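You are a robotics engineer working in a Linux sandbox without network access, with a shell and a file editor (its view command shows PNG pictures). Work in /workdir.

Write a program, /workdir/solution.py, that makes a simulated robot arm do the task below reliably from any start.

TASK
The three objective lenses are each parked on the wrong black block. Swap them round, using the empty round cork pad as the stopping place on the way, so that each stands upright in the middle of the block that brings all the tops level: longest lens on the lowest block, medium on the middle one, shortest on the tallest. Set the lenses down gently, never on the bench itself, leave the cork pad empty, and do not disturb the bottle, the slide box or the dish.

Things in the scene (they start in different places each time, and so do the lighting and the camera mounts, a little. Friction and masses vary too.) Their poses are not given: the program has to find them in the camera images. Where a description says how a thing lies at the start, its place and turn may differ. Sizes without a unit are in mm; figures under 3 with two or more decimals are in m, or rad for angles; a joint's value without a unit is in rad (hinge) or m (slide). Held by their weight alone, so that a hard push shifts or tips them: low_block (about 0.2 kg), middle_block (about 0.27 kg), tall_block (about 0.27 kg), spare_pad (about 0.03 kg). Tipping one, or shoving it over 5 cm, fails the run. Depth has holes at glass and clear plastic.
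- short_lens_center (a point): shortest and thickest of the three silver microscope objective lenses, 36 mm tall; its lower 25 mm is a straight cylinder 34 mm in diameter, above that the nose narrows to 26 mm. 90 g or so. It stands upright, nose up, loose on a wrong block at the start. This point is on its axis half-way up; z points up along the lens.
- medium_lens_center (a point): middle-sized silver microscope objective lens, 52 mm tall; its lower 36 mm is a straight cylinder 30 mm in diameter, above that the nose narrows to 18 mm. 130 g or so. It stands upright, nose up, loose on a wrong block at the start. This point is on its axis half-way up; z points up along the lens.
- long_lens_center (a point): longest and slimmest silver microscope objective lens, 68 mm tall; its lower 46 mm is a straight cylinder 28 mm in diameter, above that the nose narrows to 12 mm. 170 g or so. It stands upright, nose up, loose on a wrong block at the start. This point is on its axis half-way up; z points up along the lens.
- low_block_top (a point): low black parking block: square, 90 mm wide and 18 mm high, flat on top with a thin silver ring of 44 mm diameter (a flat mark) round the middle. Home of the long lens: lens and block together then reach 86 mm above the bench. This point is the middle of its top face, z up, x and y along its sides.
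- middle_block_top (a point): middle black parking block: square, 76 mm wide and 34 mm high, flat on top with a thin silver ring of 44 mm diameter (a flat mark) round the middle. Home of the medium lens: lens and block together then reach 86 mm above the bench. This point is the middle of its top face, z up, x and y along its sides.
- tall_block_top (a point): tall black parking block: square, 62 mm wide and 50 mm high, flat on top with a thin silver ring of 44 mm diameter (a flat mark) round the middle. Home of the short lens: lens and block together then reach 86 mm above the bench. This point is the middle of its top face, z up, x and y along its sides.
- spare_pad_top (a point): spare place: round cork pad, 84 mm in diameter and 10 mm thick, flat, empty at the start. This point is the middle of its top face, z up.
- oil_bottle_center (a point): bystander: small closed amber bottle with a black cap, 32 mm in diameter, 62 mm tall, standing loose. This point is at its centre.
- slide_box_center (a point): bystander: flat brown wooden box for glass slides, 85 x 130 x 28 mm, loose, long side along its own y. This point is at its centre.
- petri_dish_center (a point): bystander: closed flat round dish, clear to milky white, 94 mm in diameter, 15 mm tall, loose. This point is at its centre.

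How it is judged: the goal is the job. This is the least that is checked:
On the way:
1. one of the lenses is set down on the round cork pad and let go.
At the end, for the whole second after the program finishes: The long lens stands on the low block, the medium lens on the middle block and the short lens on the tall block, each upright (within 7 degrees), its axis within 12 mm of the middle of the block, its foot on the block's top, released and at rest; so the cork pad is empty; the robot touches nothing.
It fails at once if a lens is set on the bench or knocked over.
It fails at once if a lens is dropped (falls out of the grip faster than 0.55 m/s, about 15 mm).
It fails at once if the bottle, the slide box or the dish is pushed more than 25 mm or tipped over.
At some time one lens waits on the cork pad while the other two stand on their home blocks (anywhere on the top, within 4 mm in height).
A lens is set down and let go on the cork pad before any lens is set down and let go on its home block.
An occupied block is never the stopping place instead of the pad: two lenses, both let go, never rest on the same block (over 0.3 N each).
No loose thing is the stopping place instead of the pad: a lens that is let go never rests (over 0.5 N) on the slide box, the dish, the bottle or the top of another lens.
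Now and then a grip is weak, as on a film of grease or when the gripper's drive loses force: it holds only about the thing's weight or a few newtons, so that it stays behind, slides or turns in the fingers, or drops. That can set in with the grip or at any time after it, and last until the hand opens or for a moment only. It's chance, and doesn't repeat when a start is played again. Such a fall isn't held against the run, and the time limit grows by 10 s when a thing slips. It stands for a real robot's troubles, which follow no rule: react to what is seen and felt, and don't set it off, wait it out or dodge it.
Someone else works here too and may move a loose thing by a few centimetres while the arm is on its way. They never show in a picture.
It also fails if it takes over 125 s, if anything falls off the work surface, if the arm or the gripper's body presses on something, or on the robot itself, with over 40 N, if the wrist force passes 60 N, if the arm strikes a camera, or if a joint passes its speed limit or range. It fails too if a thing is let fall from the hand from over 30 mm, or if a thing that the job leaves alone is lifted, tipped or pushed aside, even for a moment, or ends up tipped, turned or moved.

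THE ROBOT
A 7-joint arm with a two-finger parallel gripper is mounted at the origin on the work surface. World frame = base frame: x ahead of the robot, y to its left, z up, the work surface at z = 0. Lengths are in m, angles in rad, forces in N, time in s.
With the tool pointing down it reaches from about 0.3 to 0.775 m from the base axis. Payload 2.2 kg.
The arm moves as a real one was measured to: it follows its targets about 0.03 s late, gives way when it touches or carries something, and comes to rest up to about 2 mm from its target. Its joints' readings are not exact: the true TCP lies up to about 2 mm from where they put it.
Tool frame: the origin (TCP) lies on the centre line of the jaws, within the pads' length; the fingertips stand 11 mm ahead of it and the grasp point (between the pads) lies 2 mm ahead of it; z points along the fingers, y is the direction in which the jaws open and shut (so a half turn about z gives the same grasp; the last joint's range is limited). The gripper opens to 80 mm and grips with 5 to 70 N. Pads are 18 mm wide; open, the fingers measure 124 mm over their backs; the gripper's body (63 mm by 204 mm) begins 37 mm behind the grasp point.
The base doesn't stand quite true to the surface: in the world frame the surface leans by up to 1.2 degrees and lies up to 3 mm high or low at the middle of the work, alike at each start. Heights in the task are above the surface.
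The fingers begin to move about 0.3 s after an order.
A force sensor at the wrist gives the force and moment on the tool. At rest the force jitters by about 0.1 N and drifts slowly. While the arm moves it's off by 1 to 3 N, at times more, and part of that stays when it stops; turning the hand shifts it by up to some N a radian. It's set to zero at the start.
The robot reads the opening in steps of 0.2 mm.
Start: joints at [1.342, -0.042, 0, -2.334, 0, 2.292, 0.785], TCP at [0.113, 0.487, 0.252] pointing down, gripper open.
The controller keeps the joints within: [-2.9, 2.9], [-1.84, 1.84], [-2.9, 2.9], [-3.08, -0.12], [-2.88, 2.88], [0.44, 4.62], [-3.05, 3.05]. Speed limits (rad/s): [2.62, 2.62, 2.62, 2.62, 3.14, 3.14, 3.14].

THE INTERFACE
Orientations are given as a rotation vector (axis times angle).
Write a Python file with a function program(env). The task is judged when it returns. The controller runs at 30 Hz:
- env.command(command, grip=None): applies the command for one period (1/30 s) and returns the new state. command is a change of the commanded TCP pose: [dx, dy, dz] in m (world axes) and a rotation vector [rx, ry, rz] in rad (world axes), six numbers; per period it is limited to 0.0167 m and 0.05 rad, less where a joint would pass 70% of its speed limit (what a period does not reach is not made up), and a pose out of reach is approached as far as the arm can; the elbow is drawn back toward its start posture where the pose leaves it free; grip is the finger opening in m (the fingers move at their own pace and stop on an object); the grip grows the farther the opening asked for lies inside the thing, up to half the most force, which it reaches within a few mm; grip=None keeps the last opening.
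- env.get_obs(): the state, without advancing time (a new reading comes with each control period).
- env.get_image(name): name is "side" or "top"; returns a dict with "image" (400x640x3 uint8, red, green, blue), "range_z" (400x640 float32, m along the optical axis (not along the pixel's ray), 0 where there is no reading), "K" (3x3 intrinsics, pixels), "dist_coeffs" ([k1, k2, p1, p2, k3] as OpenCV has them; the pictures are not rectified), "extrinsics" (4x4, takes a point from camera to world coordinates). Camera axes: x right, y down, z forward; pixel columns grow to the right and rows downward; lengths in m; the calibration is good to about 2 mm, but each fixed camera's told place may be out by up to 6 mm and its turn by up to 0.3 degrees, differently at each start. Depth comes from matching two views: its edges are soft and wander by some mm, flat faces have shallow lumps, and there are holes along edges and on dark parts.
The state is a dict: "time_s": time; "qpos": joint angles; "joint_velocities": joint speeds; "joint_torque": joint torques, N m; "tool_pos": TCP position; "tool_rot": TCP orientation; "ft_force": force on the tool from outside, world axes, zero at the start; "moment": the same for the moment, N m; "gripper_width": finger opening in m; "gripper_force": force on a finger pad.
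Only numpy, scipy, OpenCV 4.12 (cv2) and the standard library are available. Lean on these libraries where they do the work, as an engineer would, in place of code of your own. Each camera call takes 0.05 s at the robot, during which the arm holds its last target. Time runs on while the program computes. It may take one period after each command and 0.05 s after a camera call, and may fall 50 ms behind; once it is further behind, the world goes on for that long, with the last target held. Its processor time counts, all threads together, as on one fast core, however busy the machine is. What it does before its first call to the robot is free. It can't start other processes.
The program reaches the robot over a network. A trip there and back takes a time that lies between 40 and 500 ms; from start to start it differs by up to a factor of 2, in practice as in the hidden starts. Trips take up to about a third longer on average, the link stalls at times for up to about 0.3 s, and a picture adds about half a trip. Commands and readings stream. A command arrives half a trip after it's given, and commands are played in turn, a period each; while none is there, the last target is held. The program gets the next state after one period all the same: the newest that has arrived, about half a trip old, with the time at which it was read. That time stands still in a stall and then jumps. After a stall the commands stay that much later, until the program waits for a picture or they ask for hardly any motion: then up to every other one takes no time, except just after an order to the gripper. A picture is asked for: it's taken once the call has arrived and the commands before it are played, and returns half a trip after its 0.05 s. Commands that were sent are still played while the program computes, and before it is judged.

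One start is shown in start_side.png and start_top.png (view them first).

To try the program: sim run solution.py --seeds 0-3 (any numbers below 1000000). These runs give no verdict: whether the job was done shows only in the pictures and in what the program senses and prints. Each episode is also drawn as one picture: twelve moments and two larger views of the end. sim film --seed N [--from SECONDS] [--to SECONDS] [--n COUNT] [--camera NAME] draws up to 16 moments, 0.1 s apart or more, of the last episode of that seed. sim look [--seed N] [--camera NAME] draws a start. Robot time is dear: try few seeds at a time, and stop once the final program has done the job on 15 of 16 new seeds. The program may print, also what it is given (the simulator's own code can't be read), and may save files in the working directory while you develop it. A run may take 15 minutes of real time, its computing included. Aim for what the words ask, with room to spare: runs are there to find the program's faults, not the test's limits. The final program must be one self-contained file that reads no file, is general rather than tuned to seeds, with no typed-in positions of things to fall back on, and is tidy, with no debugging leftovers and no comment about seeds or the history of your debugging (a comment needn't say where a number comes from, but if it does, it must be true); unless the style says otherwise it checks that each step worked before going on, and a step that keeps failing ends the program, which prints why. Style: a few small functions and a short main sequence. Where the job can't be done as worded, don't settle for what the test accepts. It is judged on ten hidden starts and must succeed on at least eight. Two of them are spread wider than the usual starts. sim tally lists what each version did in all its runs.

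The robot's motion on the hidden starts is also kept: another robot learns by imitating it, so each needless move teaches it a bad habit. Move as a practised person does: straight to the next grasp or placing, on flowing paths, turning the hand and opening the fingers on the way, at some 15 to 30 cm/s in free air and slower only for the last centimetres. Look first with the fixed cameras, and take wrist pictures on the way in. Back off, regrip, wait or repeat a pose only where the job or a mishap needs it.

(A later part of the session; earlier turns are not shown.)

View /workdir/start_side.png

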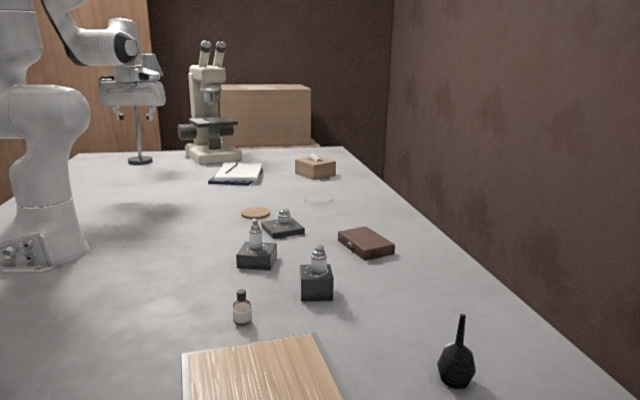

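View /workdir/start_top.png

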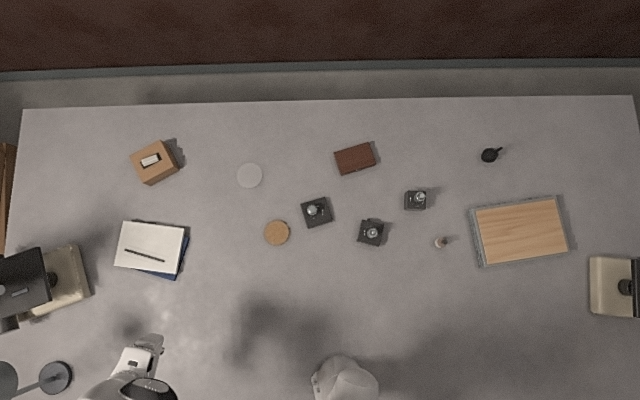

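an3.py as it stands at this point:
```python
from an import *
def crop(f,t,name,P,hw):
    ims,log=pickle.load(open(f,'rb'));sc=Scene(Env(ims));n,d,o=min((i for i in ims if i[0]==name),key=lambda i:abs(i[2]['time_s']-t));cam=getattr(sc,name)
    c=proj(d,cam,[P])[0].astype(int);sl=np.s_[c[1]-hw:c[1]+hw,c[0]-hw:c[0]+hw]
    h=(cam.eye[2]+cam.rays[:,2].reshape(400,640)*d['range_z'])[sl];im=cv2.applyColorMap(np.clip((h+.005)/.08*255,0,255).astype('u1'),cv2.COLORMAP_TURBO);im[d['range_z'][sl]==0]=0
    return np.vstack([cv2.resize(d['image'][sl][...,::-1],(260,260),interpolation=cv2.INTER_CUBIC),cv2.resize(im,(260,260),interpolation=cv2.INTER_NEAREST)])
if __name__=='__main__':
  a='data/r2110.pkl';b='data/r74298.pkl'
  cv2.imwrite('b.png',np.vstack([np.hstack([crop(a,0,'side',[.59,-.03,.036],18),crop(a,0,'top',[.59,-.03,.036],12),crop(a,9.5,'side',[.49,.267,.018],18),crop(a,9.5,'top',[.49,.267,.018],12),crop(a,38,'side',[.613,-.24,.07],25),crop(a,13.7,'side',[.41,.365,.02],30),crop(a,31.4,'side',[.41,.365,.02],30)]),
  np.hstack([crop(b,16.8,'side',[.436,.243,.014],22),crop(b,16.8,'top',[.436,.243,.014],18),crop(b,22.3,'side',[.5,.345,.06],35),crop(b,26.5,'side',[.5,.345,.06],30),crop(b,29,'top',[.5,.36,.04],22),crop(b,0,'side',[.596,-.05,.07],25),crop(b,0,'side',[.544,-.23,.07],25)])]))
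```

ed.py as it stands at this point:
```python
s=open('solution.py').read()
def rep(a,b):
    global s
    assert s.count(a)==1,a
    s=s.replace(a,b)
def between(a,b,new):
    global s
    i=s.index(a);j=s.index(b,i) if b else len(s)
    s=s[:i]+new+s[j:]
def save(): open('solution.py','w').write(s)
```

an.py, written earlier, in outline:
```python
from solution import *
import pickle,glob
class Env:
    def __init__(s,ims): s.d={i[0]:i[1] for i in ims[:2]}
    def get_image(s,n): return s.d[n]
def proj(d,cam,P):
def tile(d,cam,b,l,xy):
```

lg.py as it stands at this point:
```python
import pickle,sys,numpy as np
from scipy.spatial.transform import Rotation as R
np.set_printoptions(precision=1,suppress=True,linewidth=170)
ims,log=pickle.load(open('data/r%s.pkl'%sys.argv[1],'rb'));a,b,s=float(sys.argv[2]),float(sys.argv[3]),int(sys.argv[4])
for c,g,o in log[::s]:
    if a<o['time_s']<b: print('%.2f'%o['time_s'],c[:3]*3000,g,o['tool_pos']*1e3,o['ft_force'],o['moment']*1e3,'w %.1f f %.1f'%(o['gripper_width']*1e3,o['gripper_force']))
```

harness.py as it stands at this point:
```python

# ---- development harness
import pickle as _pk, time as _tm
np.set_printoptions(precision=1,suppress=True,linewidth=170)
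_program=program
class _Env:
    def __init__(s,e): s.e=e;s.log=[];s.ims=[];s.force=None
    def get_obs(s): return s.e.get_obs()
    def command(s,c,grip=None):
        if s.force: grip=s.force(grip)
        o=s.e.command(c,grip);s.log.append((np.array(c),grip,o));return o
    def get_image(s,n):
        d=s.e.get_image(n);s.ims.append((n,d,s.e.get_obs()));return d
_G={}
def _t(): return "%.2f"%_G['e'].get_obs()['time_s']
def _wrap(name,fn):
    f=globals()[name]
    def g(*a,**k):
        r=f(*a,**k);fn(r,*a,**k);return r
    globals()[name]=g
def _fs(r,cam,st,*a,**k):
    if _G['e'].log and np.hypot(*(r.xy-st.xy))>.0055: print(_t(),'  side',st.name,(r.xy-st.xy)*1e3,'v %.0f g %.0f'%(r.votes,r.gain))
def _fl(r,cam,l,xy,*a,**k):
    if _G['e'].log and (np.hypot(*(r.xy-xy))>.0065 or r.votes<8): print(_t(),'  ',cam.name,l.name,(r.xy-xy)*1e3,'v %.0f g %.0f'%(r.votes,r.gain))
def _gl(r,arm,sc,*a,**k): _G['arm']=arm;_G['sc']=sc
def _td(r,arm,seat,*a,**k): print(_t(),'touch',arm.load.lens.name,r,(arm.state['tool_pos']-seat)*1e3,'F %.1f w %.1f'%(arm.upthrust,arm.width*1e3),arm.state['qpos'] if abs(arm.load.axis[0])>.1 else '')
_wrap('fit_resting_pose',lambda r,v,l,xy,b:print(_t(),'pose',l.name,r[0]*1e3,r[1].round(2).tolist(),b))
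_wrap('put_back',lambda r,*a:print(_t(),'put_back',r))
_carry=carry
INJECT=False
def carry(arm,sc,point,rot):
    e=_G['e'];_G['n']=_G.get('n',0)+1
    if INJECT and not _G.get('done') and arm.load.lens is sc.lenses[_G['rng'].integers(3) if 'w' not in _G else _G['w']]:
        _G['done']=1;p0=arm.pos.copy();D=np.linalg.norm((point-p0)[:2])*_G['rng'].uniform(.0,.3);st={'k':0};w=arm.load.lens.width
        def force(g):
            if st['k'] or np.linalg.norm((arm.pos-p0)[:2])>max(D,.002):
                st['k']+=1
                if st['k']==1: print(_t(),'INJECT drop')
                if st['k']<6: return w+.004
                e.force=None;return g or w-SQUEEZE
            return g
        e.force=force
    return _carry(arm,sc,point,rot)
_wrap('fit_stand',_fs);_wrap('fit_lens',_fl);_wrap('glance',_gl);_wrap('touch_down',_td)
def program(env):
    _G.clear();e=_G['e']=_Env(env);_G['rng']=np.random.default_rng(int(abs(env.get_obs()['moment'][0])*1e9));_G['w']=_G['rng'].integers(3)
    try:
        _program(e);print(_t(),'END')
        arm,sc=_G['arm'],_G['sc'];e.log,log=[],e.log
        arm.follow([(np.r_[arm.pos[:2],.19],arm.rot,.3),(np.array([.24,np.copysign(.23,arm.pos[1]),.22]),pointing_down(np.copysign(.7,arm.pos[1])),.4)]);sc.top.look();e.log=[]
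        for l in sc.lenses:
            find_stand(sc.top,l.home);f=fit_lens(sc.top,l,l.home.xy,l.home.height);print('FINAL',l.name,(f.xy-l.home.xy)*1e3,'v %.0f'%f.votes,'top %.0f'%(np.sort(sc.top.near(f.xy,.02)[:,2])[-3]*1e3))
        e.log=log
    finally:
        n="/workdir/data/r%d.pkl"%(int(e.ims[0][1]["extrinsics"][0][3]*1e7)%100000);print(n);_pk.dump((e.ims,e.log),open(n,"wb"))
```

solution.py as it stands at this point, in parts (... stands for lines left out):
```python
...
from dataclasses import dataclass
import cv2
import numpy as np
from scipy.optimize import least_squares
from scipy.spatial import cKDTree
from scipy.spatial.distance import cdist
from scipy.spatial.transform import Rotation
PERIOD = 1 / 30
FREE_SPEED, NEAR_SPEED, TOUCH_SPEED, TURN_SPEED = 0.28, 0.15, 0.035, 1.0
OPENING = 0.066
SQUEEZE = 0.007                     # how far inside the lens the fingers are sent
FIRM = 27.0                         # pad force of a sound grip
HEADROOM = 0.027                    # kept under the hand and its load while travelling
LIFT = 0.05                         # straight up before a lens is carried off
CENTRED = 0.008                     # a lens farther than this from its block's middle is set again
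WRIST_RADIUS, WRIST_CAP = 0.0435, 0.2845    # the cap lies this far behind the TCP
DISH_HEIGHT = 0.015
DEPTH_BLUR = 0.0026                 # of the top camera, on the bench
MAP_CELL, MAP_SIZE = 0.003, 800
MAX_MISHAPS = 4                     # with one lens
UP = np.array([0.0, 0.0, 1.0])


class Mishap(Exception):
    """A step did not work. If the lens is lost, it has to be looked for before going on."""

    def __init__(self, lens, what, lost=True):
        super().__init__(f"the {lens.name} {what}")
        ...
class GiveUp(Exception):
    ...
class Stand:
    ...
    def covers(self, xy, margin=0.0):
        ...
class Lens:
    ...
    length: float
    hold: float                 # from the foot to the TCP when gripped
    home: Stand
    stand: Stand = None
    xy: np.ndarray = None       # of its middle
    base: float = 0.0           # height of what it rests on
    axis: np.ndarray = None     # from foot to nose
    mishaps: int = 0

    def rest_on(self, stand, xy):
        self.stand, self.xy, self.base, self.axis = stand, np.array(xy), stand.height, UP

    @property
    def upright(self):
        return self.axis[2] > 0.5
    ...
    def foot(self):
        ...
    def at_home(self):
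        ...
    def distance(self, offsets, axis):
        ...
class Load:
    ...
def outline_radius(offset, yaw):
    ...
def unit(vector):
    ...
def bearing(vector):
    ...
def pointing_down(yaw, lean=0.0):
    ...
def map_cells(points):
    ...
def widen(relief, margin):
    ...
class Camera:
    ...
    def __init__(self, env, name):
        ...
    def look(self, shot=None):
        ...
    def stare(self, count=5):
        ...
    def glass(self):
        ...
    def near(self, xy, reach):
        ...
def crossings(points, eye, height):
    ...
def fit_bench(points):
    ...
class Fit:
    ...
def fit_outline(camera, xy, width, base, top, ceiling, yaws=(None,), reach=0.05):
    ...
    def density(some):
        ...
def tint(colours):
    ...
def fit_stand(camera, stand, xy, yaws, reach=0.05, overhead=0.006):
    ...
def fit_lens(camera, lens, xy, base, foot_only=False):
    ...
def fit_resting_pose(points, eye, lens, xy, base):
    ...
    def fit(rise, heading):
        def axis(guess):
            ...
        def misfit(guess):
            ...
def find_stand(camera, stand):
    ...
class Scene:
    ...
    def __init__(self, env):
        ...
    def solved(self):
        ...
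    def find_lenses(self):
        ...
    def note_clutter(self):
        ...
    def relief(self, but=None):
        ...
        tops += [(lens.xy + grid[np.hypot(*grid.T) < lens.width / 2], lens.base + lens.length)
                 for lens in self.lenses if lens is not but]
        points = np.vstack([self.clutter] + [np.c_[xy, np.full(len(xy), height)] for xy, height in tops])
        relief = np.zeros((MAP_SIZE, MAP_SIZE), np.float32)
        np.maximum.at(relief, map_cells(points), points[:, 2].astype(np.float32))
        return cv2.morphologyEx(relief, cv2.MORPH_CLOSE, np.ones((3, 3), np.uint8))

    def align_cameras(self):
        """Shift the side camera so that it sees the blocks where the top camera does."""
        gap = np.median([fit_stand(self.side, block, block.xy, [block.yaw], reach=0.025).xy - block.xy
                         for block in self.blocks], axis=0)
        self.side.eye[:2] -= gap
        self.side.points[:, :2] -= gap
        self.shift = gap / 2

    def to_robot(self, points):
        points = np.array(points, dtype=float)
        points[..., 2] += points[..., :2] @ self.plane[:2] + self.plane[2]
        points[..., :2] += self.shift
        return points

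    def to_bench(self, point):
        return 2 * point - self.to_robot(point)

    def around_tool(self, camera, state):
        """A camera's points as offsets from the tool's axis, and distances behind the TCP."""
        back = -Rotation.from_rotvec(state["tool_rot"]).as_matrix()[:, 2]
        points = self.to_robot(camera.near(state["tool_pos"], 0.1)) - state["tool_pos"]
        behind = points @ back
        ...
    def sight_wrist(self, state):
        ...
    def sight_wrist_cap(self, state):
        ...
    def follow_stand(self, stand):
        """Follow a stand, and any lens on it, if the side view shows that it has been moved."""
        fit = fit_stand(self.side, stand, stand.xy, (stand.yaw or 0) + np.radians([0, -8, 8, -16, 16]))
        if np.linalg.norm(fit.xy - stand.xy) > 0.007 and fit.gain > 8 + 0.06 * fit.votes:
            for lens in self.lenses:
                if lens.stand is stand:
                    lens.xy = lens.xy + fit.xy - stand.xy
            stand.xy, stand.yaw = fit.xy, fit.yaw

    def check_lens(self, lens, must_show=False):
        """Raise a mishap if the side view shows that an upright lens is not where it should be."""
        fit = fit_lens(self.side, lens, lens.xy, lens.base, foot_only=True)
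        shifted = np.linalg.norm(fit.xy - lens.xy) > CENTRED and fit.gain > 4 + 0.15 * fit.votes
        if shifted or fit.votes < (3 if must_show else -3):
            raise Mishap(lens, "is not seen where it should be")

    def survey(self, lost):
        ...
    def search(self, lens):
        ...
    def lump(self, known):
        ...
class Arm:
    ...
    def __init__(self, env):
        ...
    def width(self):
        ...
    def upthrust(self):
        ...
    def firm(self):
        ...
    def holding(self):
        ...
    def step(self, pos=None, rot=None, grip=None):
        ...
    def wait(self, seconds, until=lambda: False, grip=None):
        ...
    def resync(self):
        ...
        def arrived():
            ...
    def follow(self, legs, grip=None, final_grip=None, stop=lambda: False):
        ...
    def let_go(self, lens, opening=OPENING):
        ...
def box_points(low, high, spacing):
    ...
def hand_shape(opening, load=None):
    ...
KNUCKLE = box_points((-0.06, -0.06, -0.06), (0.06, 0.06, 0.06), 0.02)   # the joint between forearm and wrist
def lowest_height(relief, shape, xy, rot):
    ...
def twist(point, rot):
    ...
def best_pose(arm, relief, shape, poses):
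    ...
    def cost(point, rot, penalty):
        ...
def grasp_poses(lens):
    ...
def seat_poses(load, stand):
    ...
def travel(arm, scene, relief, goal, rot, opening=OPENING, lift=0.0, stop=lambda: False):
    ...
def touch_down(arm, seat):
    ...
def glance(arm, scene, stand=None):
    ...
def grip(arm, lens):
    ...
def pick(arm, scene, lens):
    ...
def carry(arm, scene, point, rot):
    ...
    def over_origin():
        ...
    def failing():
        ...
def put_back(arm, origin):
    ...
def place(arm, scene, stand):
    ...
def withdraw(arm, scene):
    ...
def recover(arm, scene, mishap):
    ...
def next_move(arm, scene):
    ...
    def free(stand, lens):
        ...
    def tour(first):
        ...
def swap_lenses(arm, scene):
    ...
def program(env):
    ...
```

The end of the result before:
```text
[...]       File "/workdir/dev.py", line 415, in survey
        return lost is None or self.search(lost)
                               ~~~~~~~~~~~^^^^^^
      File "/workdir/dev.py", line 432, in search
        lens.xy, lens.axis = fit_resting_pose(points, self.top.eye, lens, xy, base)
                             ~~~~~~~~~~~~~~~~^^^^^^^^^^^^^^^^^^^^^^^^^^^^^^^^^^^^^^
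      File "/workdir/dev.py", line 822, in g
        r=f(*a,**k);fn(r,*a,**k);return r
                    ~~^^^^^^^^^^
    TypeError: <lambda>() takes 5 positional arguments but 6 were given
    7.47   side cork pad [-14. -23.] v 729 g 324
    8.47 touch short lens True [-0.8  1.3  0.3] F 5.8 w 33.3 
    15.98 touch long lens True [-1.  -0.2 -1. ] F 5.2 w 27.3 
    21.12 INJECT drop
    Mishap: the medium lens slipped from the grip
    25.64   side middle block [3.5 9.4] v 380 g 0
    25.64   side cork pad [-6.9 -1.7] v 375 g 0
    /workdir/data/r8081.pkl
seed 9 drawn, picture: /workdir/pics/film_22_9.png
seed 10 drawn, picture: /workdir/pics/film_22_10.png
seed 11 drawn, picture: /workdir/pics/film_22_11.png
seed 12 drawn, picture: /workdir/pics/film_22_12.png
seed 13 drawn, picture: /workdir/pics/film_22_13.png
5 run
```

```bash
cd /workdir; wc -l solution.py; sed -i 's/lambda r,v,l,xy,b/lambda r,v,eye,l,xy,b/' harness.py; cat > an6.py <<'E'
from an3 import *
rows=[]
for f,li in (('61243',0),('26181',1),('26953',1),('42898',0),('8081',1)):
    f='data/r%s.pkl'%f;ims,log=pickle.load(open(f,'rb'));sc=Scene(Env(ims));print(f,sc.shift*2e3,[s.xy*1e3 for s in sc.stands])
    row=[cv2.resize(tile(ims[0][1],sc.top,l.stand,l,l.xy),(260,260)) for l in sc.lenses]
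    for n,d,o in ims[1:]:
        if n=='side':
            sc.side.look(d);print('  ',round(o['time_s']),*[(fit_stand(sc.side,b,b.xy,[b.yaw]).xy-b.xy)*1e3 for b in sc.blocks],'|',*[(fit_lens(sc.side,l,l.xy,l.base,True).xy-l.xy)*1e3 for l in sc.lenses])
    q=[i[1] for i in ims[-7:]];sc.top.env.get_image=lambda n:q.pop(0) if len(q)>1 else q[0]
    l=sc.lenses[li];old=[s.xy for s in sc.stands]
    if '61243' in f or '8081' in f: sc.lenses[2].rest_on(sc.pad,sc.pad.xy)
    if '26953' in f: sc.lenses[0].rest_on(sc.pad,sc.pad.xy)
    if '8081' in f: sc.lenses[0].rest_on(sc.blocks[0],sc.blocks[0].xy)
    print(sc.survey(l),l.xy*1e3,l.axis,l.base,[(s.xy-p)*1e3 for s,p in zip(sc.stands,old)])
    c=crop(f,99,'top',[*l.xy,l.base+.02],25);row+=[c[:260],c[260:]];rows.append(np.hstack(row))
cv2.imwrite('a.png',np.vstack(rows))
E
python3 an6.py
```

View /workdir/a.png

```text
803 solution.py
data/r61243.pkl [-11.   2.] [array([472.1, 182.7]), array([691.6, 180.1]), array([ 627.7, -300.4]), array([464.4, -27.9])]
   0 [ 0. -1.] [0. 0.] [4. 1.] | [ 3. -3.] [ 1. -2.] [ 0. -3.]
   3 [-1. -2.] [-1. -1.] [5. 2.] | [ 1. -3.] [ 2. -2.] [ 0. -5.]
   6 [2. 1.] [-3. -1.] [4. 3.] | [ 0. -3.] [ 0. -2.] [  3. -28.]
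   10 [ 0. -2.] [-1.  0.] [4. 2.] | [ 2. -3.] [ 1. -2.] [35. 35.]
True [615.4 336.4] [-0.8  0.6  0. ] 0.0 [array([-4.1, -1.6]), array([0.2, 1. ]), array([1. , 0.1]), array([-18.5, -11.4])]
data/r26181.pkl [-5.  4.] [array([539. ,  -2.2]), array([413.5, -98.5]), array([545.4, 244.2]), array([ 675.3, -214.9])]
   0 [ 0. -1.] [2. 0.] [0. 7.] | [ 4. -3.] [-2. -1.] [-3.  0.]
   3 [ 0. -2.] [ 1. -1.] [2. 8.] | [3. 0.] [ 1. -5.] [-1. -1.]
True [677.7  52.2] [ 0.1 -1.   0. ] 0.0 [array([-1.5, -1.5]), array([-0.2, -0.3]), array([0.7, 0.6]), array([ 1.3, -0.1])]
data/r26953.pkl [ 7. -2.] [array([599.3, -52.7]), array([490.1, 226. ]), array([502.1,  27.6]), array([ 497.6, -342.7])]
   0 [-1.  2.] [0. 0.] [ 2. -1.] | [4. 2.] [3. 1.] [ 2. -4.]
   3 [-1.  2.] [ 2. -2.] [2. 1.] | [ 2. -4.] [1. 1.] [ 2. -3.]
   8 [0. 2.] [ 3. -7.] [ 37. -48.] | [ 12. -13.] [ 11. -35.] [13. 26.]
   11 [0. 1.] [ 2. -3.] [ 2. -3.] | [ 28. -22.] [2. 2.] [ 2. -3.]
True [466.5 156.6] [-0.6 -0.8  0. ] 0.0 [array([-1.5,  0.8]), array([-0. , -1.2]), array([-0.5,  0.1]), array([-0.7, -0.7])]
data/r42898.pkl [-3.  2.] [array([495.6,  74.4]), array([419.1, 406.2]), array([ 572.6, -243.3]), array([611.8, 142.3])]
   0 [ 0. -5.] [-8.  1.] [2. 0.] | [-5. -2.] [ 4. -2.] [ -1. -12.]
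   2 [-2. -5.] [-8. -3.] [ 4. -2.] | [-8. -6.] [ 5. -2.] [-1. -9.]
True [417.3 403.8] [0. 0. 1.] 0.03400000184774399 [array([-0.5, -0.8]), array([0.1, 1.6]), array([ 2.6, -1.1]), array([ 0.5, -1.5])]
data/r8081.pkl [-11.  -9.] [array([473.5, 304.7]), array([710.1, 136.9]), array([ 603.7, -121.3]), array([ 654. , -301.1])]
   0 [0. 0.] [-1. -4.] [2. 1.] | [ 2. -4.] [ 1. -3.] [ 6. -3.]
   3 [1. 2.] [-2. -3.] [3. 0.] | [ 2. -4.] [ 1. -5.] [ 3. -1.]
   7 [ 0. -2.] [-2. -6.] [3. 1.] | [ 3. -9.] [ 1. -4.] [-35.  35.]
   12 [ 0. -3.] [-2. -5.] [1. 1.] | [ 0. -5.] [ 0. -4.] [-35.  35.]
   15 [ 1. -2.] [-2. -3.] [ 2. -2.] | [-35.  35.] [ 2. -3.] [-9. 34.]
   19 [-2. -3.] [2. 0.] [ 3. -2.] | [-34.  14.] [ 0. -5.] [-6. 17.]
True [662.   76.6] [0.1 1.  0. ] 0.0 [array([-0.1,  1.7]), array([3.5, 9.4]), array([ 0.3, -0.5]), array([-20.9, -24.7])]
```

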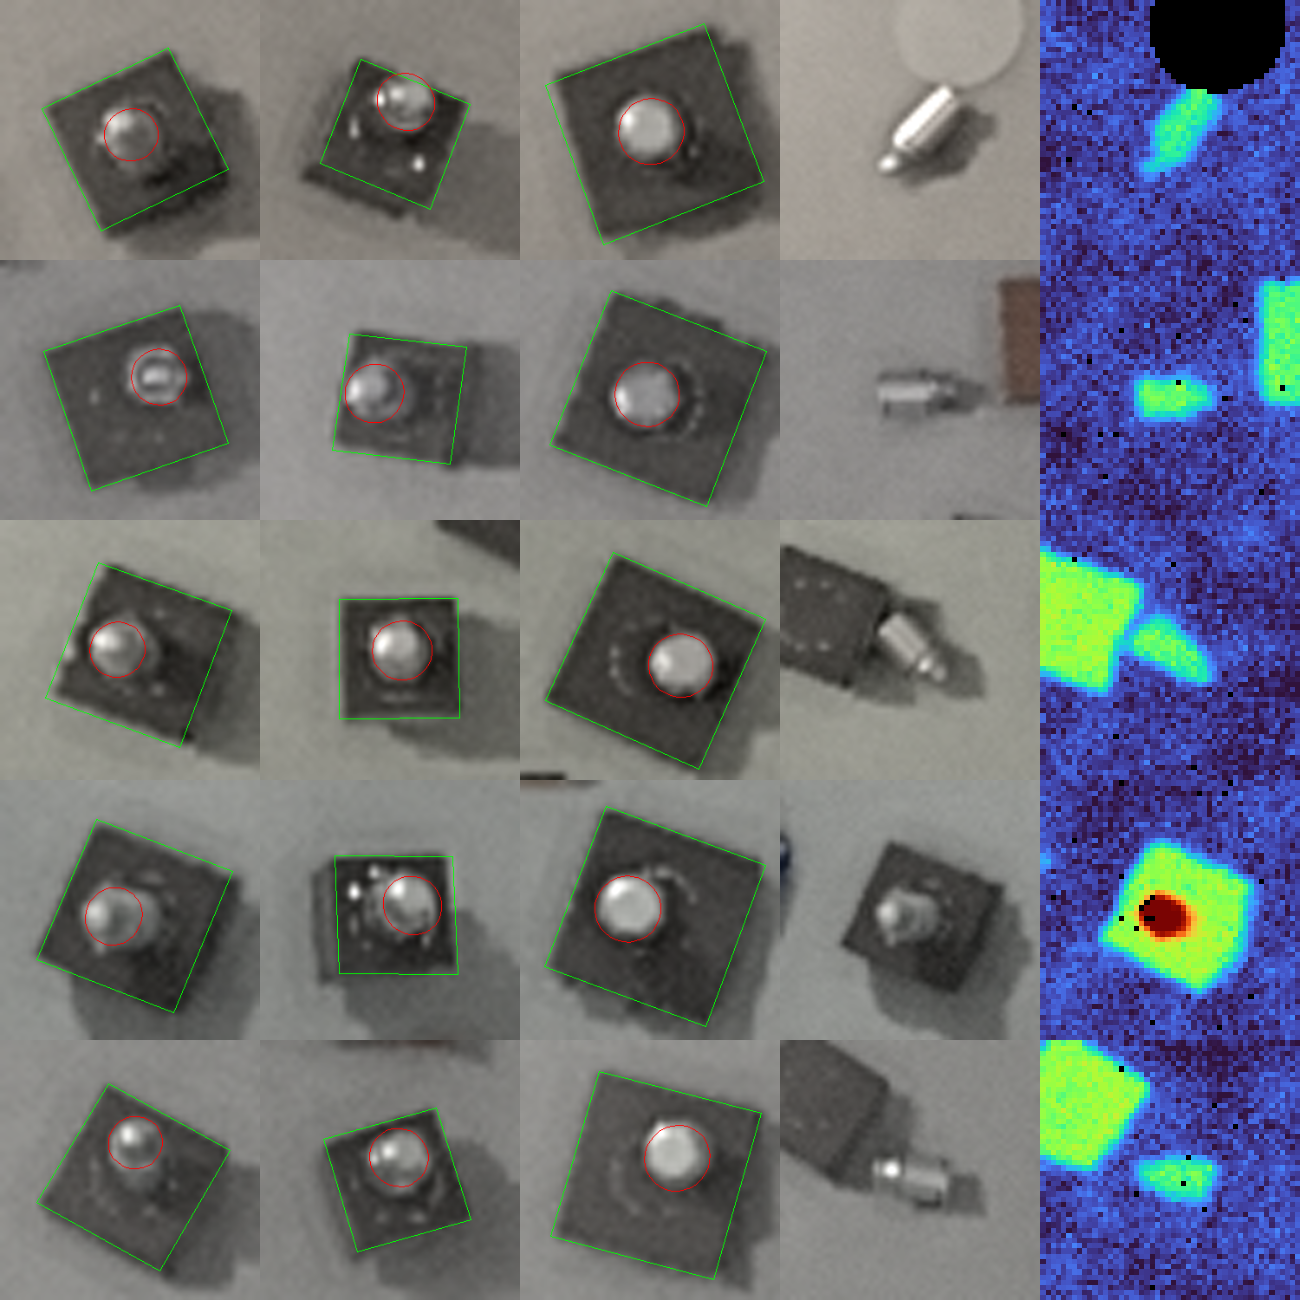

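```bash
cd /workdir; python3 - <<'E'
from ed import *
between('    def align_cameras','    def to_robot','''    def align_cameras(self):
        """Shift and slightly turn the side camera so that it sees the stands where the top camera does."""
        fits = [fit_stand(self.side, stand, stand.xy, [stand.yaw], reach=0.025) for stand in self.stands]
        self.side_votes = {stand: fit.votes for stand, fit in zip(self.stands, fits)}
        seen, wanted = np.array([fit.xy for fit in fits]), np.array([stand.xy for stand in self.stands])
        trust = np.array([[np.clip(fit.votes / 100, 0, 1)] for fit in fits])

        def moved(xy, guess):
            return xy + guess[:2] + guess[2] * (xy - seen.mean(axis=0)) @ QUARTER_TURN

        best = least_squares(lambda guess: np.append(trust * (moved(seen, guess) - wanted), 0.2 * guess[2]),
                             np.zeros(3), loss="soft_l1", f_scale=0.002).x
        self.side.eye[:2] = moved(self.side.eye[:2], best)
        self.side.rays[:, :2] += best[2] * self.side.rays[:, :2] @ QUARTER_TURN
        self.shift = -best[:2] / 2

''')
rep('UP = np.array([0.0, 0.0, 1.0])','UP = np.array([0.0, 0.0, 1.0])\nQUARTER_TURN = np.array([[0.0, 1.0], [-1.0, 0.0]])')
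rep('''        if np.linalg.norm(fit.xy - stand.xy) > 0.007 and fit.gain > 8 + 0.06 * fit.votes:''','''        in_view = fit.votes > 0.35 * self.side_votes[stand]
        if in_view and np.linalg.norm(fit.xy - stand.xy) > 0.008 and fit.gain > 8 + 0.06 * fit.votes:''')
rep('''        shifted = np.linalg.norm(fit.xy - lens.xy) > CENTRED and fit.gain > 4 + 0.15 * fit.votes
''','''        away, error = unit(lens.xy - self.side.eye[:2]), fit.xy - lens.xy
        error = error - 0.3 * (error @ away) * away     # range is less sure than bearing
        shifted = np.linalg.norm(error) > CENTRED and fit.gain > 4 + 0.15 * fit.votes
''')
save()
E
python3 - <<'E'
from an import *
A=[];B=[]
for f in sorted(glob.glob('data/*')):
    a,b=pickle.load(open(f,'rb'));ims=b if '/g' in f else a;sc=Scene(Env(ims));sc.side.look([i for i in ims if i[0]=='side'][1][1])
    A+=[(fit_stand(sc.side,b,b.xy,[b.yaw]).xy-b.xy)*1e3 for b in sc.blocks];B+=[(fit_lens(sc.side,l,l.xy,l.base,True).xy-l.xy)*1e3 for l in sc.lenses]
for X in A,B: print(np.mean(X,0),np.std(X,0),np.min(X,0),np.max(X,0))
E
mkdir -p old3; mv data/r* old3/; (cat solution.py harness.py; echo "INJECT=True") > dev.py; sim run dev.py --seeds 9-12
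```

```text
[-0.  0.] [1.3 2.8] [-2. -8.] [2. 7.]
[-0.3 -2.2] [2.1 2. ] [-5. -6.] [3. 3.]
seed 9: ran (48.27 s, 1.12 s of it while the program computed)
  peaks (forces smoothed over 0.04 s; joint_speed as a share of its limit): {'wrist_N': 11.46, 'joint_speed': 0.71}; upsets: ['spare_pad was moved 22 mm at 5.2 s']
  printed:
    6.10   side cork pad [-21. -13.] v 285 g 193
    7.06 touch short lens True [-1.   1.  -0.2] F 11.0 w 33.3 
    11.77 INJECT drop
    Mishap: the long lens slipped from the grip
    15.01    top medium lens [8. 4.] v 40 g 12
    17.27 pose long lens [608.4 321. ] [-0.69, 0.73, 0.0] 0.0
    25.05 touch long lens True [-1.3 -0.6  6.2] F 8.5 w 27.3 [-0.2  0.6  0.4 -2.1  0.5  2.1  1.4]
    33.53 touch medium lens True [-1.9 -0.2 -0.9] F 4.6 w 29.4 
    36.23    side long lens [ 4. -6.] v 16 g 1
    40.89 touch short lens True [-1.4  0.9  1.4] F 3.2 w 33.3 
    42.43   side middle block [18. 11.] v 0 g 0
    42.43    side medium lens [12. 11.] v 0 g 0
    Mishap: the medium lens is not seen where it should be
    46.02 pose medium lens [693.9 181.1] [0.0, 0.0, 1.0] 0.03400000184774399
    Done: each lens stands on its own block.
    46.02 END
    FINAL long lens [4. 0.] v 35 top 80
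    FINAL medium lens [5. 2.] v 40 top 85
    FINAL short lens [0. 0.] v 58 top 91
    /workdir/data/r61243.pkl
seed 10: ran (41.44 s, 0.68 s of it while the program computed)
  peaks (forces smoothed over 0.04 s; joint_speed as a share of its limit): {'wrist_N': 6.34, 'joint_speed': 0.53}
  printed:
    5.33 INJECT drop
    Mishap: the medium lens slipped from the grip
    9.31    top short lens [0. 7.] v 48 g 10
    9.37    top long lens [11. -7.] v 31 g 28
    10.47 pose medium lens [584.5 110. ] [0.0, 0.0, 1.0] 0.0
    17.31 touch medium lens True [-0.8  1.3  1.4] F 3.1 w 29.4 
    23.67 touch short lens True [-0.8  0.1 -0.9] F 4.0 w 33.3 
    30.28 touch long lens True [-0.9  1.1 -0.1] F 3.8 w 27.3 
    37.27 touch medium lens True [-1.1  1.2 -2.2] F 13.6 w 29.4 
    38.73   side tall block [-1. -7.] v 82 g 1
    Done: each lens stands on its own block.
    38.73 END
    FINAL long lens [-1.  3.] v 30 top 76
    FINAL medium lens [-1.  0.] v 45 top 86
    FINAL short lens [-2.  3.] v 49 top 91
    /workdir/data/r26181.pkl
seed 11: ran (20.34 s, 0.73 s of it while the program computed)
  peaks (forces smoothed over 0.04 s; joint_speed as a share of its limit): {'wrist_N': 3.75, 'joint_speed': 0.33}
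  printed:
    2.94    side long lens [2. 0.] v 7 g 0
    8.47 touch long lens True [-1.   1.8 -0.3] F 2.6 w 27.3 
    13.46 INJECT drop
    Mishap: the medium lens slipped from the grip
    16.93    top short lens [ -6. -11.] v 64 g 32
    18.15 pose medium lens [460.3 153.7] [-0.62, -0.78, 0.0] 0.0
    Stopped: the hand has no room or reach to grasp the medium lens.
    18.15 END
    FINAL long lens [-11. -10.] v 26 top 58
    FINAL medium lens [16. 35.] v -62 top 37
    FINAL short lens [31.  0.] v -74 top 55
    /workdir/data/r26953.pkl
seed 12: ran (41.49 s, 0.72 s of it while the program computed)
  peaks (forces smoothed over 0.04 s; joint_speed as a share of its limit): {'wrist_N': 4.34, 'joint_speed': 0.7}
  printed:
    6.97 touch long lens True [-1.5  0.4  0.2] F 4.8 w 27.3 
    9.76   side tall block [0. 6.] v 307 g 10
    11.93 INJECT drop
    Mishap: the medium lens slipped from the grip
    15.17    top short lens [ 1. 11.] v 65 g 33
    16.24 pose medium lens [569.8  15.8] [-0.06, 1.0, 0.0] 0.0
    22.28   side middle block [-2.  6.] v 137 g 4
    23.19 touch medium lens True [-0.5 -0.1  3.3] F 4.2 w 29.4 [-0.   0.9  0.6 -1.8  0.7  2.1  1.5]
    30.07 touch short lens True [-1.3  1.1  0.5] F 4.3 w 33.3 
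    33.04    side long lens [-1.  0.] v 7 g 0
    33.04    side medium lens [ 4. -6.] v 21 g 2
    36.79 touch long lens True [-1.4  0.  -0.5] F 3.7 w 27.3 
    38.24    side long lens [-2. -3.] v 4 g 0
    38.24    side medium lens [ 4. -6.] v 19 g 2
    Done: each lens stands on its own block.
    38.24 END
    FINAL long lens [-2.  5.] v 32 top 77
    FINAL medium lens [ 5. -3.] v 40 top 89
    FINAL short lens [-1. -2.] v 57 top 89
    /workdir/data/r42898.pkl
seed 9 drawn, picture: /workdir/pics/film_26_9.png
seed 10 drawn, picture: /workdir/pics/film_26_10.png
seed 11 drawn, picture: /workdir/pics/film_26_11.png
seed 12 drawn, picture: /workdir/pics/film_26_12.png
4 run
```

```bash
cd /workdir; python3 - <<'E'
from an import *
ims,log=pickle.load(open('data/r26953.pkl','rb'));sc=Scene(Env(ims));sc.lenses[0].rest_on(sc.pad,sc.pad.xy);l=sc.lenses[1];l.xy=np.array([.4603,.1537]);l.axis=unit(np.array([-.62,-.78,0]));l.base=0;rel=sc.relief(l)
for d in (.028,.032):
 for op in (.048,.042):
  p=np.r_[(l.foot+d*l.axis)[:2],.0165];print(d,op,[round(1e3*lowest_height(rel,hand_shape(op),p[:2],pointing_down(bearing(-l.axis),-np.radians(a)))) for a in (55,45,35,25,15,0)])
E
```

```text
0.028 0.048 [56, 48, 40, 32, 24, 11]
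0.028 0.042 [56, 48, 40, 32, 24, 11]
0.032 0.048 [56, 48, 40, 32, 24, 11]
0.032 0.042 [56, 48, 40, 32, 24, 11]
```

```bash
cd /workdir; python3 - <<'E'
from ed import *
rep('''    mishaps: int = 0
''','''    seen: bool = False          # since it was last put down
    mishaps: int = 0
''')
rep('self.stand, self.xy, self.base, self.axis = stand, np.array(xy), stand.height, UP','self.stand, self.xy, self.base, self.axis, self.seen = stand, np.array(xy), stand.height, UP, False')
rep('''        if shifted or fit.votes < (3 if must_show else -3):
''','''        lens.seen = lens.seen or fit.votes > 2.5
        if shifted or fit.votes < -3 or (must_show and not lens.seen):
''')
save()
h=open('harness.py').read()
h=h.replace("def _td(","def _unused(").replace("_carry=carry","def _td(r,arm,seat): print(_t(),'touch',arm.load.lens.name,r,'%.1f F %.1f g %.0f'%((arm.state['tool_pos']-seat)[2]*1e3,arm.upthrust,arm.state['gripper_force']))\n_carry=carry")
open('harness.py','w').write(h)
E
mkdir -p old4; mv data/r* old4/; cat solution.py harness.py > dev.py; sim run dev.py --seeds 20-27
```

```text
seed 20: ran (34.37 s, 0.37 s of it while the program computed)
  peaks (forces smoothed over 0.04 s; joint_speed as a share of its limit): {'wrist_N': 6.33, 'joint_speed': 0.61}; upsets: ['spare_pad was moved 26 mm at 2.5 s']
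  printed:
    6.93   side cork pad [-19.  17.] v 174 g 98
    7.87 touch long lens True 0.4 F 1.6 g 35
    14.29 touch medium lens True 0.6 F 4.6 g 35
    17.20   side middle block [-20.   1.] v 0 g 0
    17.20    side medium lens [-35. -35.] v 0 g 0
    21.65 touch short lens True 0.1 F 5.3 g 35
    29.76 touch long lens True -2.7 F 3.9 g 35
    31.31   side middle block [15. 45.] v 0 g 0
    31.31    side medium lens [18.  8.] v 0 g 0
    Done: each lens stands on its own block.
    31.31 END
    FINAL long lens [-1.  0.] v 24 top 76
    FINAL medium lens [ 0. -4.] v 45 top 87
    FINAL short lens [ 2. -2.] v 73 top 88
    /workdir/data/r81263.pkl
seed 21: ran (37.62 s, 0.4 s of it while the program computed)
  peaks (forces smoothed over 0.04 s; joint_speed as a share of its limit): {'wrist_N': 6.11, 'joint_speed': 0.55}
  printed:
    7.74 touch medium lens True -0.9 F 4.0 g 35
    12.93 put_back True
    14.83 put_back True
    16.94   side tall block [ 1. -7.] v 173 g 16
    17.91 touch short lens True 0.6 F 3.6 g 35
    20.84    side short lens [16. 23.] v 0 g 0
    25.41 touch long lens True -1.3 F 6.1 g 35
    27.75    side medium lens [2. 0.] v 5 g 0
    27.75    side short lens [-1. -7.] v 37 g 6
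    32.99 touch medium lens True 0.5 F 2.0 g 35
    34.57   side tall block [ 3. 13.] v 0 g 0
    34.57    side short lens [23. 35.] v 0 g 0
    Done: each lens stands on its own block.
    34.57 END
    FINAL long lens [3. 0.] v 31 top 77
    FINAL medium lens [3. 5.] v 49 top 87
    FINAL short lens [-1.  1.] v 75 top 88
    /workdir/data/r76603.pkl
seed 22: ran (36.37 s, 0.37 s of it while the program computed)
  peaks (forces smoothed over 0.04 s; joint_speed as a share of its limit): {'wrist_N': 6.39, 'joint_speed': 0.58}
  printed:
    8.48 touch long lens True 0.3 F 1.9 g 35
    15.45 touch medium lens True -0.1 F 2.8 g 35
    20.32 put_back True
    23.89 touch short lens True -0.8 F 16.3 g 35
    26.47   side middle block [-11. -12.] v 123 g 15
    26.47    side medium lens [-3. -1.] v 4 g 0
    31.47 touch long lens True -0.5 F 1.5 g 35
    33.02   side middle block [-8. -3.] v 183 g 15
    Done: each lens stands on its own block.
    33.02 END
    FINAL long lens [-1.  1.] v 26 top 78
    FINAL medium lens [-2.  1.] v 41 top 84
    FINAL short lens [1. 1.] v 58 top 87
    /workdir/data/r3749.pkl
seed 23: ran (32.72 s, 0.37 s of it while the program computed)
  peaks (forces smoothed over 0.04 s; joint_speed as a share of its limit): {'wrist_N': 4.07, 'joint_speed': 0.51}; upsets: ['spare_pad was moved 27 mm at 2.4 s']
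  printed:
    6.04   side cork pad [22. 19.] v 223 g 152
    6.98 touch medium lens True -0.5 F 2.4 g 35
    14.13 touch short lens True 0.3 F 3.3 g 35
    17.28   side tall block [-4. 39.] v 0 g 5
    17.28    side short lens [ 4. 35.] v 0 g 0
    21.13 touch long lens True -0.9 F 4.9 g 35
    28.40 touch medium lens True -0.7 F 4.2 g 35
    29.86   side tall block [-48.  50.] v 0 g 0
    29.86    side short lens [-26.   6.] v 0 g 0
    Done: each lens stands on its own block.
    29.86 END
    FINAL long lens [1. 2.] v 22 top 76
    FINAL medium lens [-1.  3.] v 38 top 87
    FINAL short lens [3. 3.] v 61 top 88
    /workdir/data/r80516.pkl
seed 24: ran (34.72 s, 0.33 s of it while the program computed)
  peaks (forces smoothed over 0.04 s; joint_speed as a share of its limit): {'wrist_N': 8.25, 'joint_speed': 0.6}; upsets: ['spare_pad was moved 35 mm at 5.2 s']
  printed:
    6.43   side cork pad [-34. -15.] v 425 g 405
    7.43 touch long lens True -1.3 F 5.4 g 35
    14.64 touch medium lens True -0.4 F 1.9 g 35
    23.46 touch short lens True 0.3 F 2.3 g 35
    25.82    side medium lens [ 1. -8.] v 11 g 2
    30.06 touch long lens True -0.1 F 2.8 g 35
    Done: each lens stands on its own block.
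    31.72 END
    FINAL long lens [1. 5.] v 29 top 79
    FINAL medium lens [-1. -2.] v 43 top 87
    FINAL short lens [0. 0.] v 49 top 87
    /workdir/data/r78240.pkl
seed 25: ran (37.14 s, 0.31 s of it while the program computed)
  peaks (forces smoothed over 0.04 s; joint_speed as a share of its limit): {'wrist_N': 8.09, 'joint_speed': 0.55}
  printed:
    8.80 touch medium lens True 0.6 F 2.6 g 35
    15.82 touch short lens True -1.6 F 9.3 g 35
    20.67 put_back True
    24.23 touch long lens True 0.9 F 2.8 g 35
    32.46 touch medium lens True -0.9 F 4.6 g 35
    Done: each lens stands on its own block.
    34.11 END
    FINAL long lens [1. 0.] v 30 top 78
    FINAL medium lens [0. 3.] v 47 top 87
    FINAL short lens [0. 1.] v 48 top 86
    /workdir/data/r33010.pkl
seed 26: ran (36.24 s, 0.36 s of it while the program computed)
  peaks (forces smoothed over 0.04 s; joint_speed as a share of its limit): {'wrist_N': 10.94, 'joint_speed': 0.48}
  printed:
    8.51 touch medium lens True -0.2 F 3.0 g 35
    14.04 put_back True
    17.38 touch short lens True -0.0 F 2.9 g 35
    23.94 touch long lens True 0.3 F 4.4 g 35
    26.48   side low block [2. 8.] v 0 g 0
    26.48    side long lens [15. 12.] v 0 g 0
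    32.01 touch medium lens True -1.7 F 2.6 g 34
    Done: each lens stands on its own block.
    33.51 END
    FINAL long lens [-3.  4.] v 25 top 78
    FINAL medium lens [0. 6.] v 37 top 85
    FINAL short lens [4. 3.] v 61 top 91
    /workdir/data/r22698.pkl
seed 27: ran (32.17 s, 0.36 s of it while the program computed)
  peaks (forces smoothed over 0.04 s; joint_speed as a share of its limit): {'wrist_N': 5.31, 'joint_speed': 0.41}; upsets: ['spare_pad was moved 32 mm at 2.2 s']
  printed:
    2.61   side middle block [ 1. -6.] v 107 g 3
    2.61    side long lens [ 4. -8.] v 15 g 3
    5.97   side cork pad [-27.  15.] v 160 g 146
    6.94 touch long lens True -1.2 F 1.9 g 35
    14.78 touch medium lens True 1.6 F 7.4 g 35
    17.13   side middle block [4. 5.] v 17 g 1
    17.13    side medium lens [25. 15.] v 0 g 0
    21.40 touch short lens True -1.1 F 8.1 g 35
    27.80 touch long lens True -1.2 F 9.2 g 35
    29.25    side medium lens [ 6. -3.] v 1 g 1
    Done: each lens stands on its own block.
    29.25 END
    FINAL long lens [-2.  1.] v 38 top 78
    FINAL medium lens [0. 1.] v 39 top 85
    FINAL short lens [-3.  3.] v 62 top 89
    /workdir/data/r52391.pkl
seed 20 drawn, picture: /workdir/pics/film_34_20.png
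seed 21 drawn, picture: /workdir/pics/film_34_21.png
seed 22 drawn, picture: /workdir/pics/film_34_22.png
seed 23 drawn, picture: /workdir/pics/film_34_23.png
seed 24 drawn, picture: /workdir/pics/film_34_24.png
seed 25 drawn, picture: /workdir/pics/film_34_25.png
seed 26 drawn, picture: /workdir/pics/film_34_26.png
seed 27 drawn, picture: /workdir/pics/film_34_27.png
8 run
```

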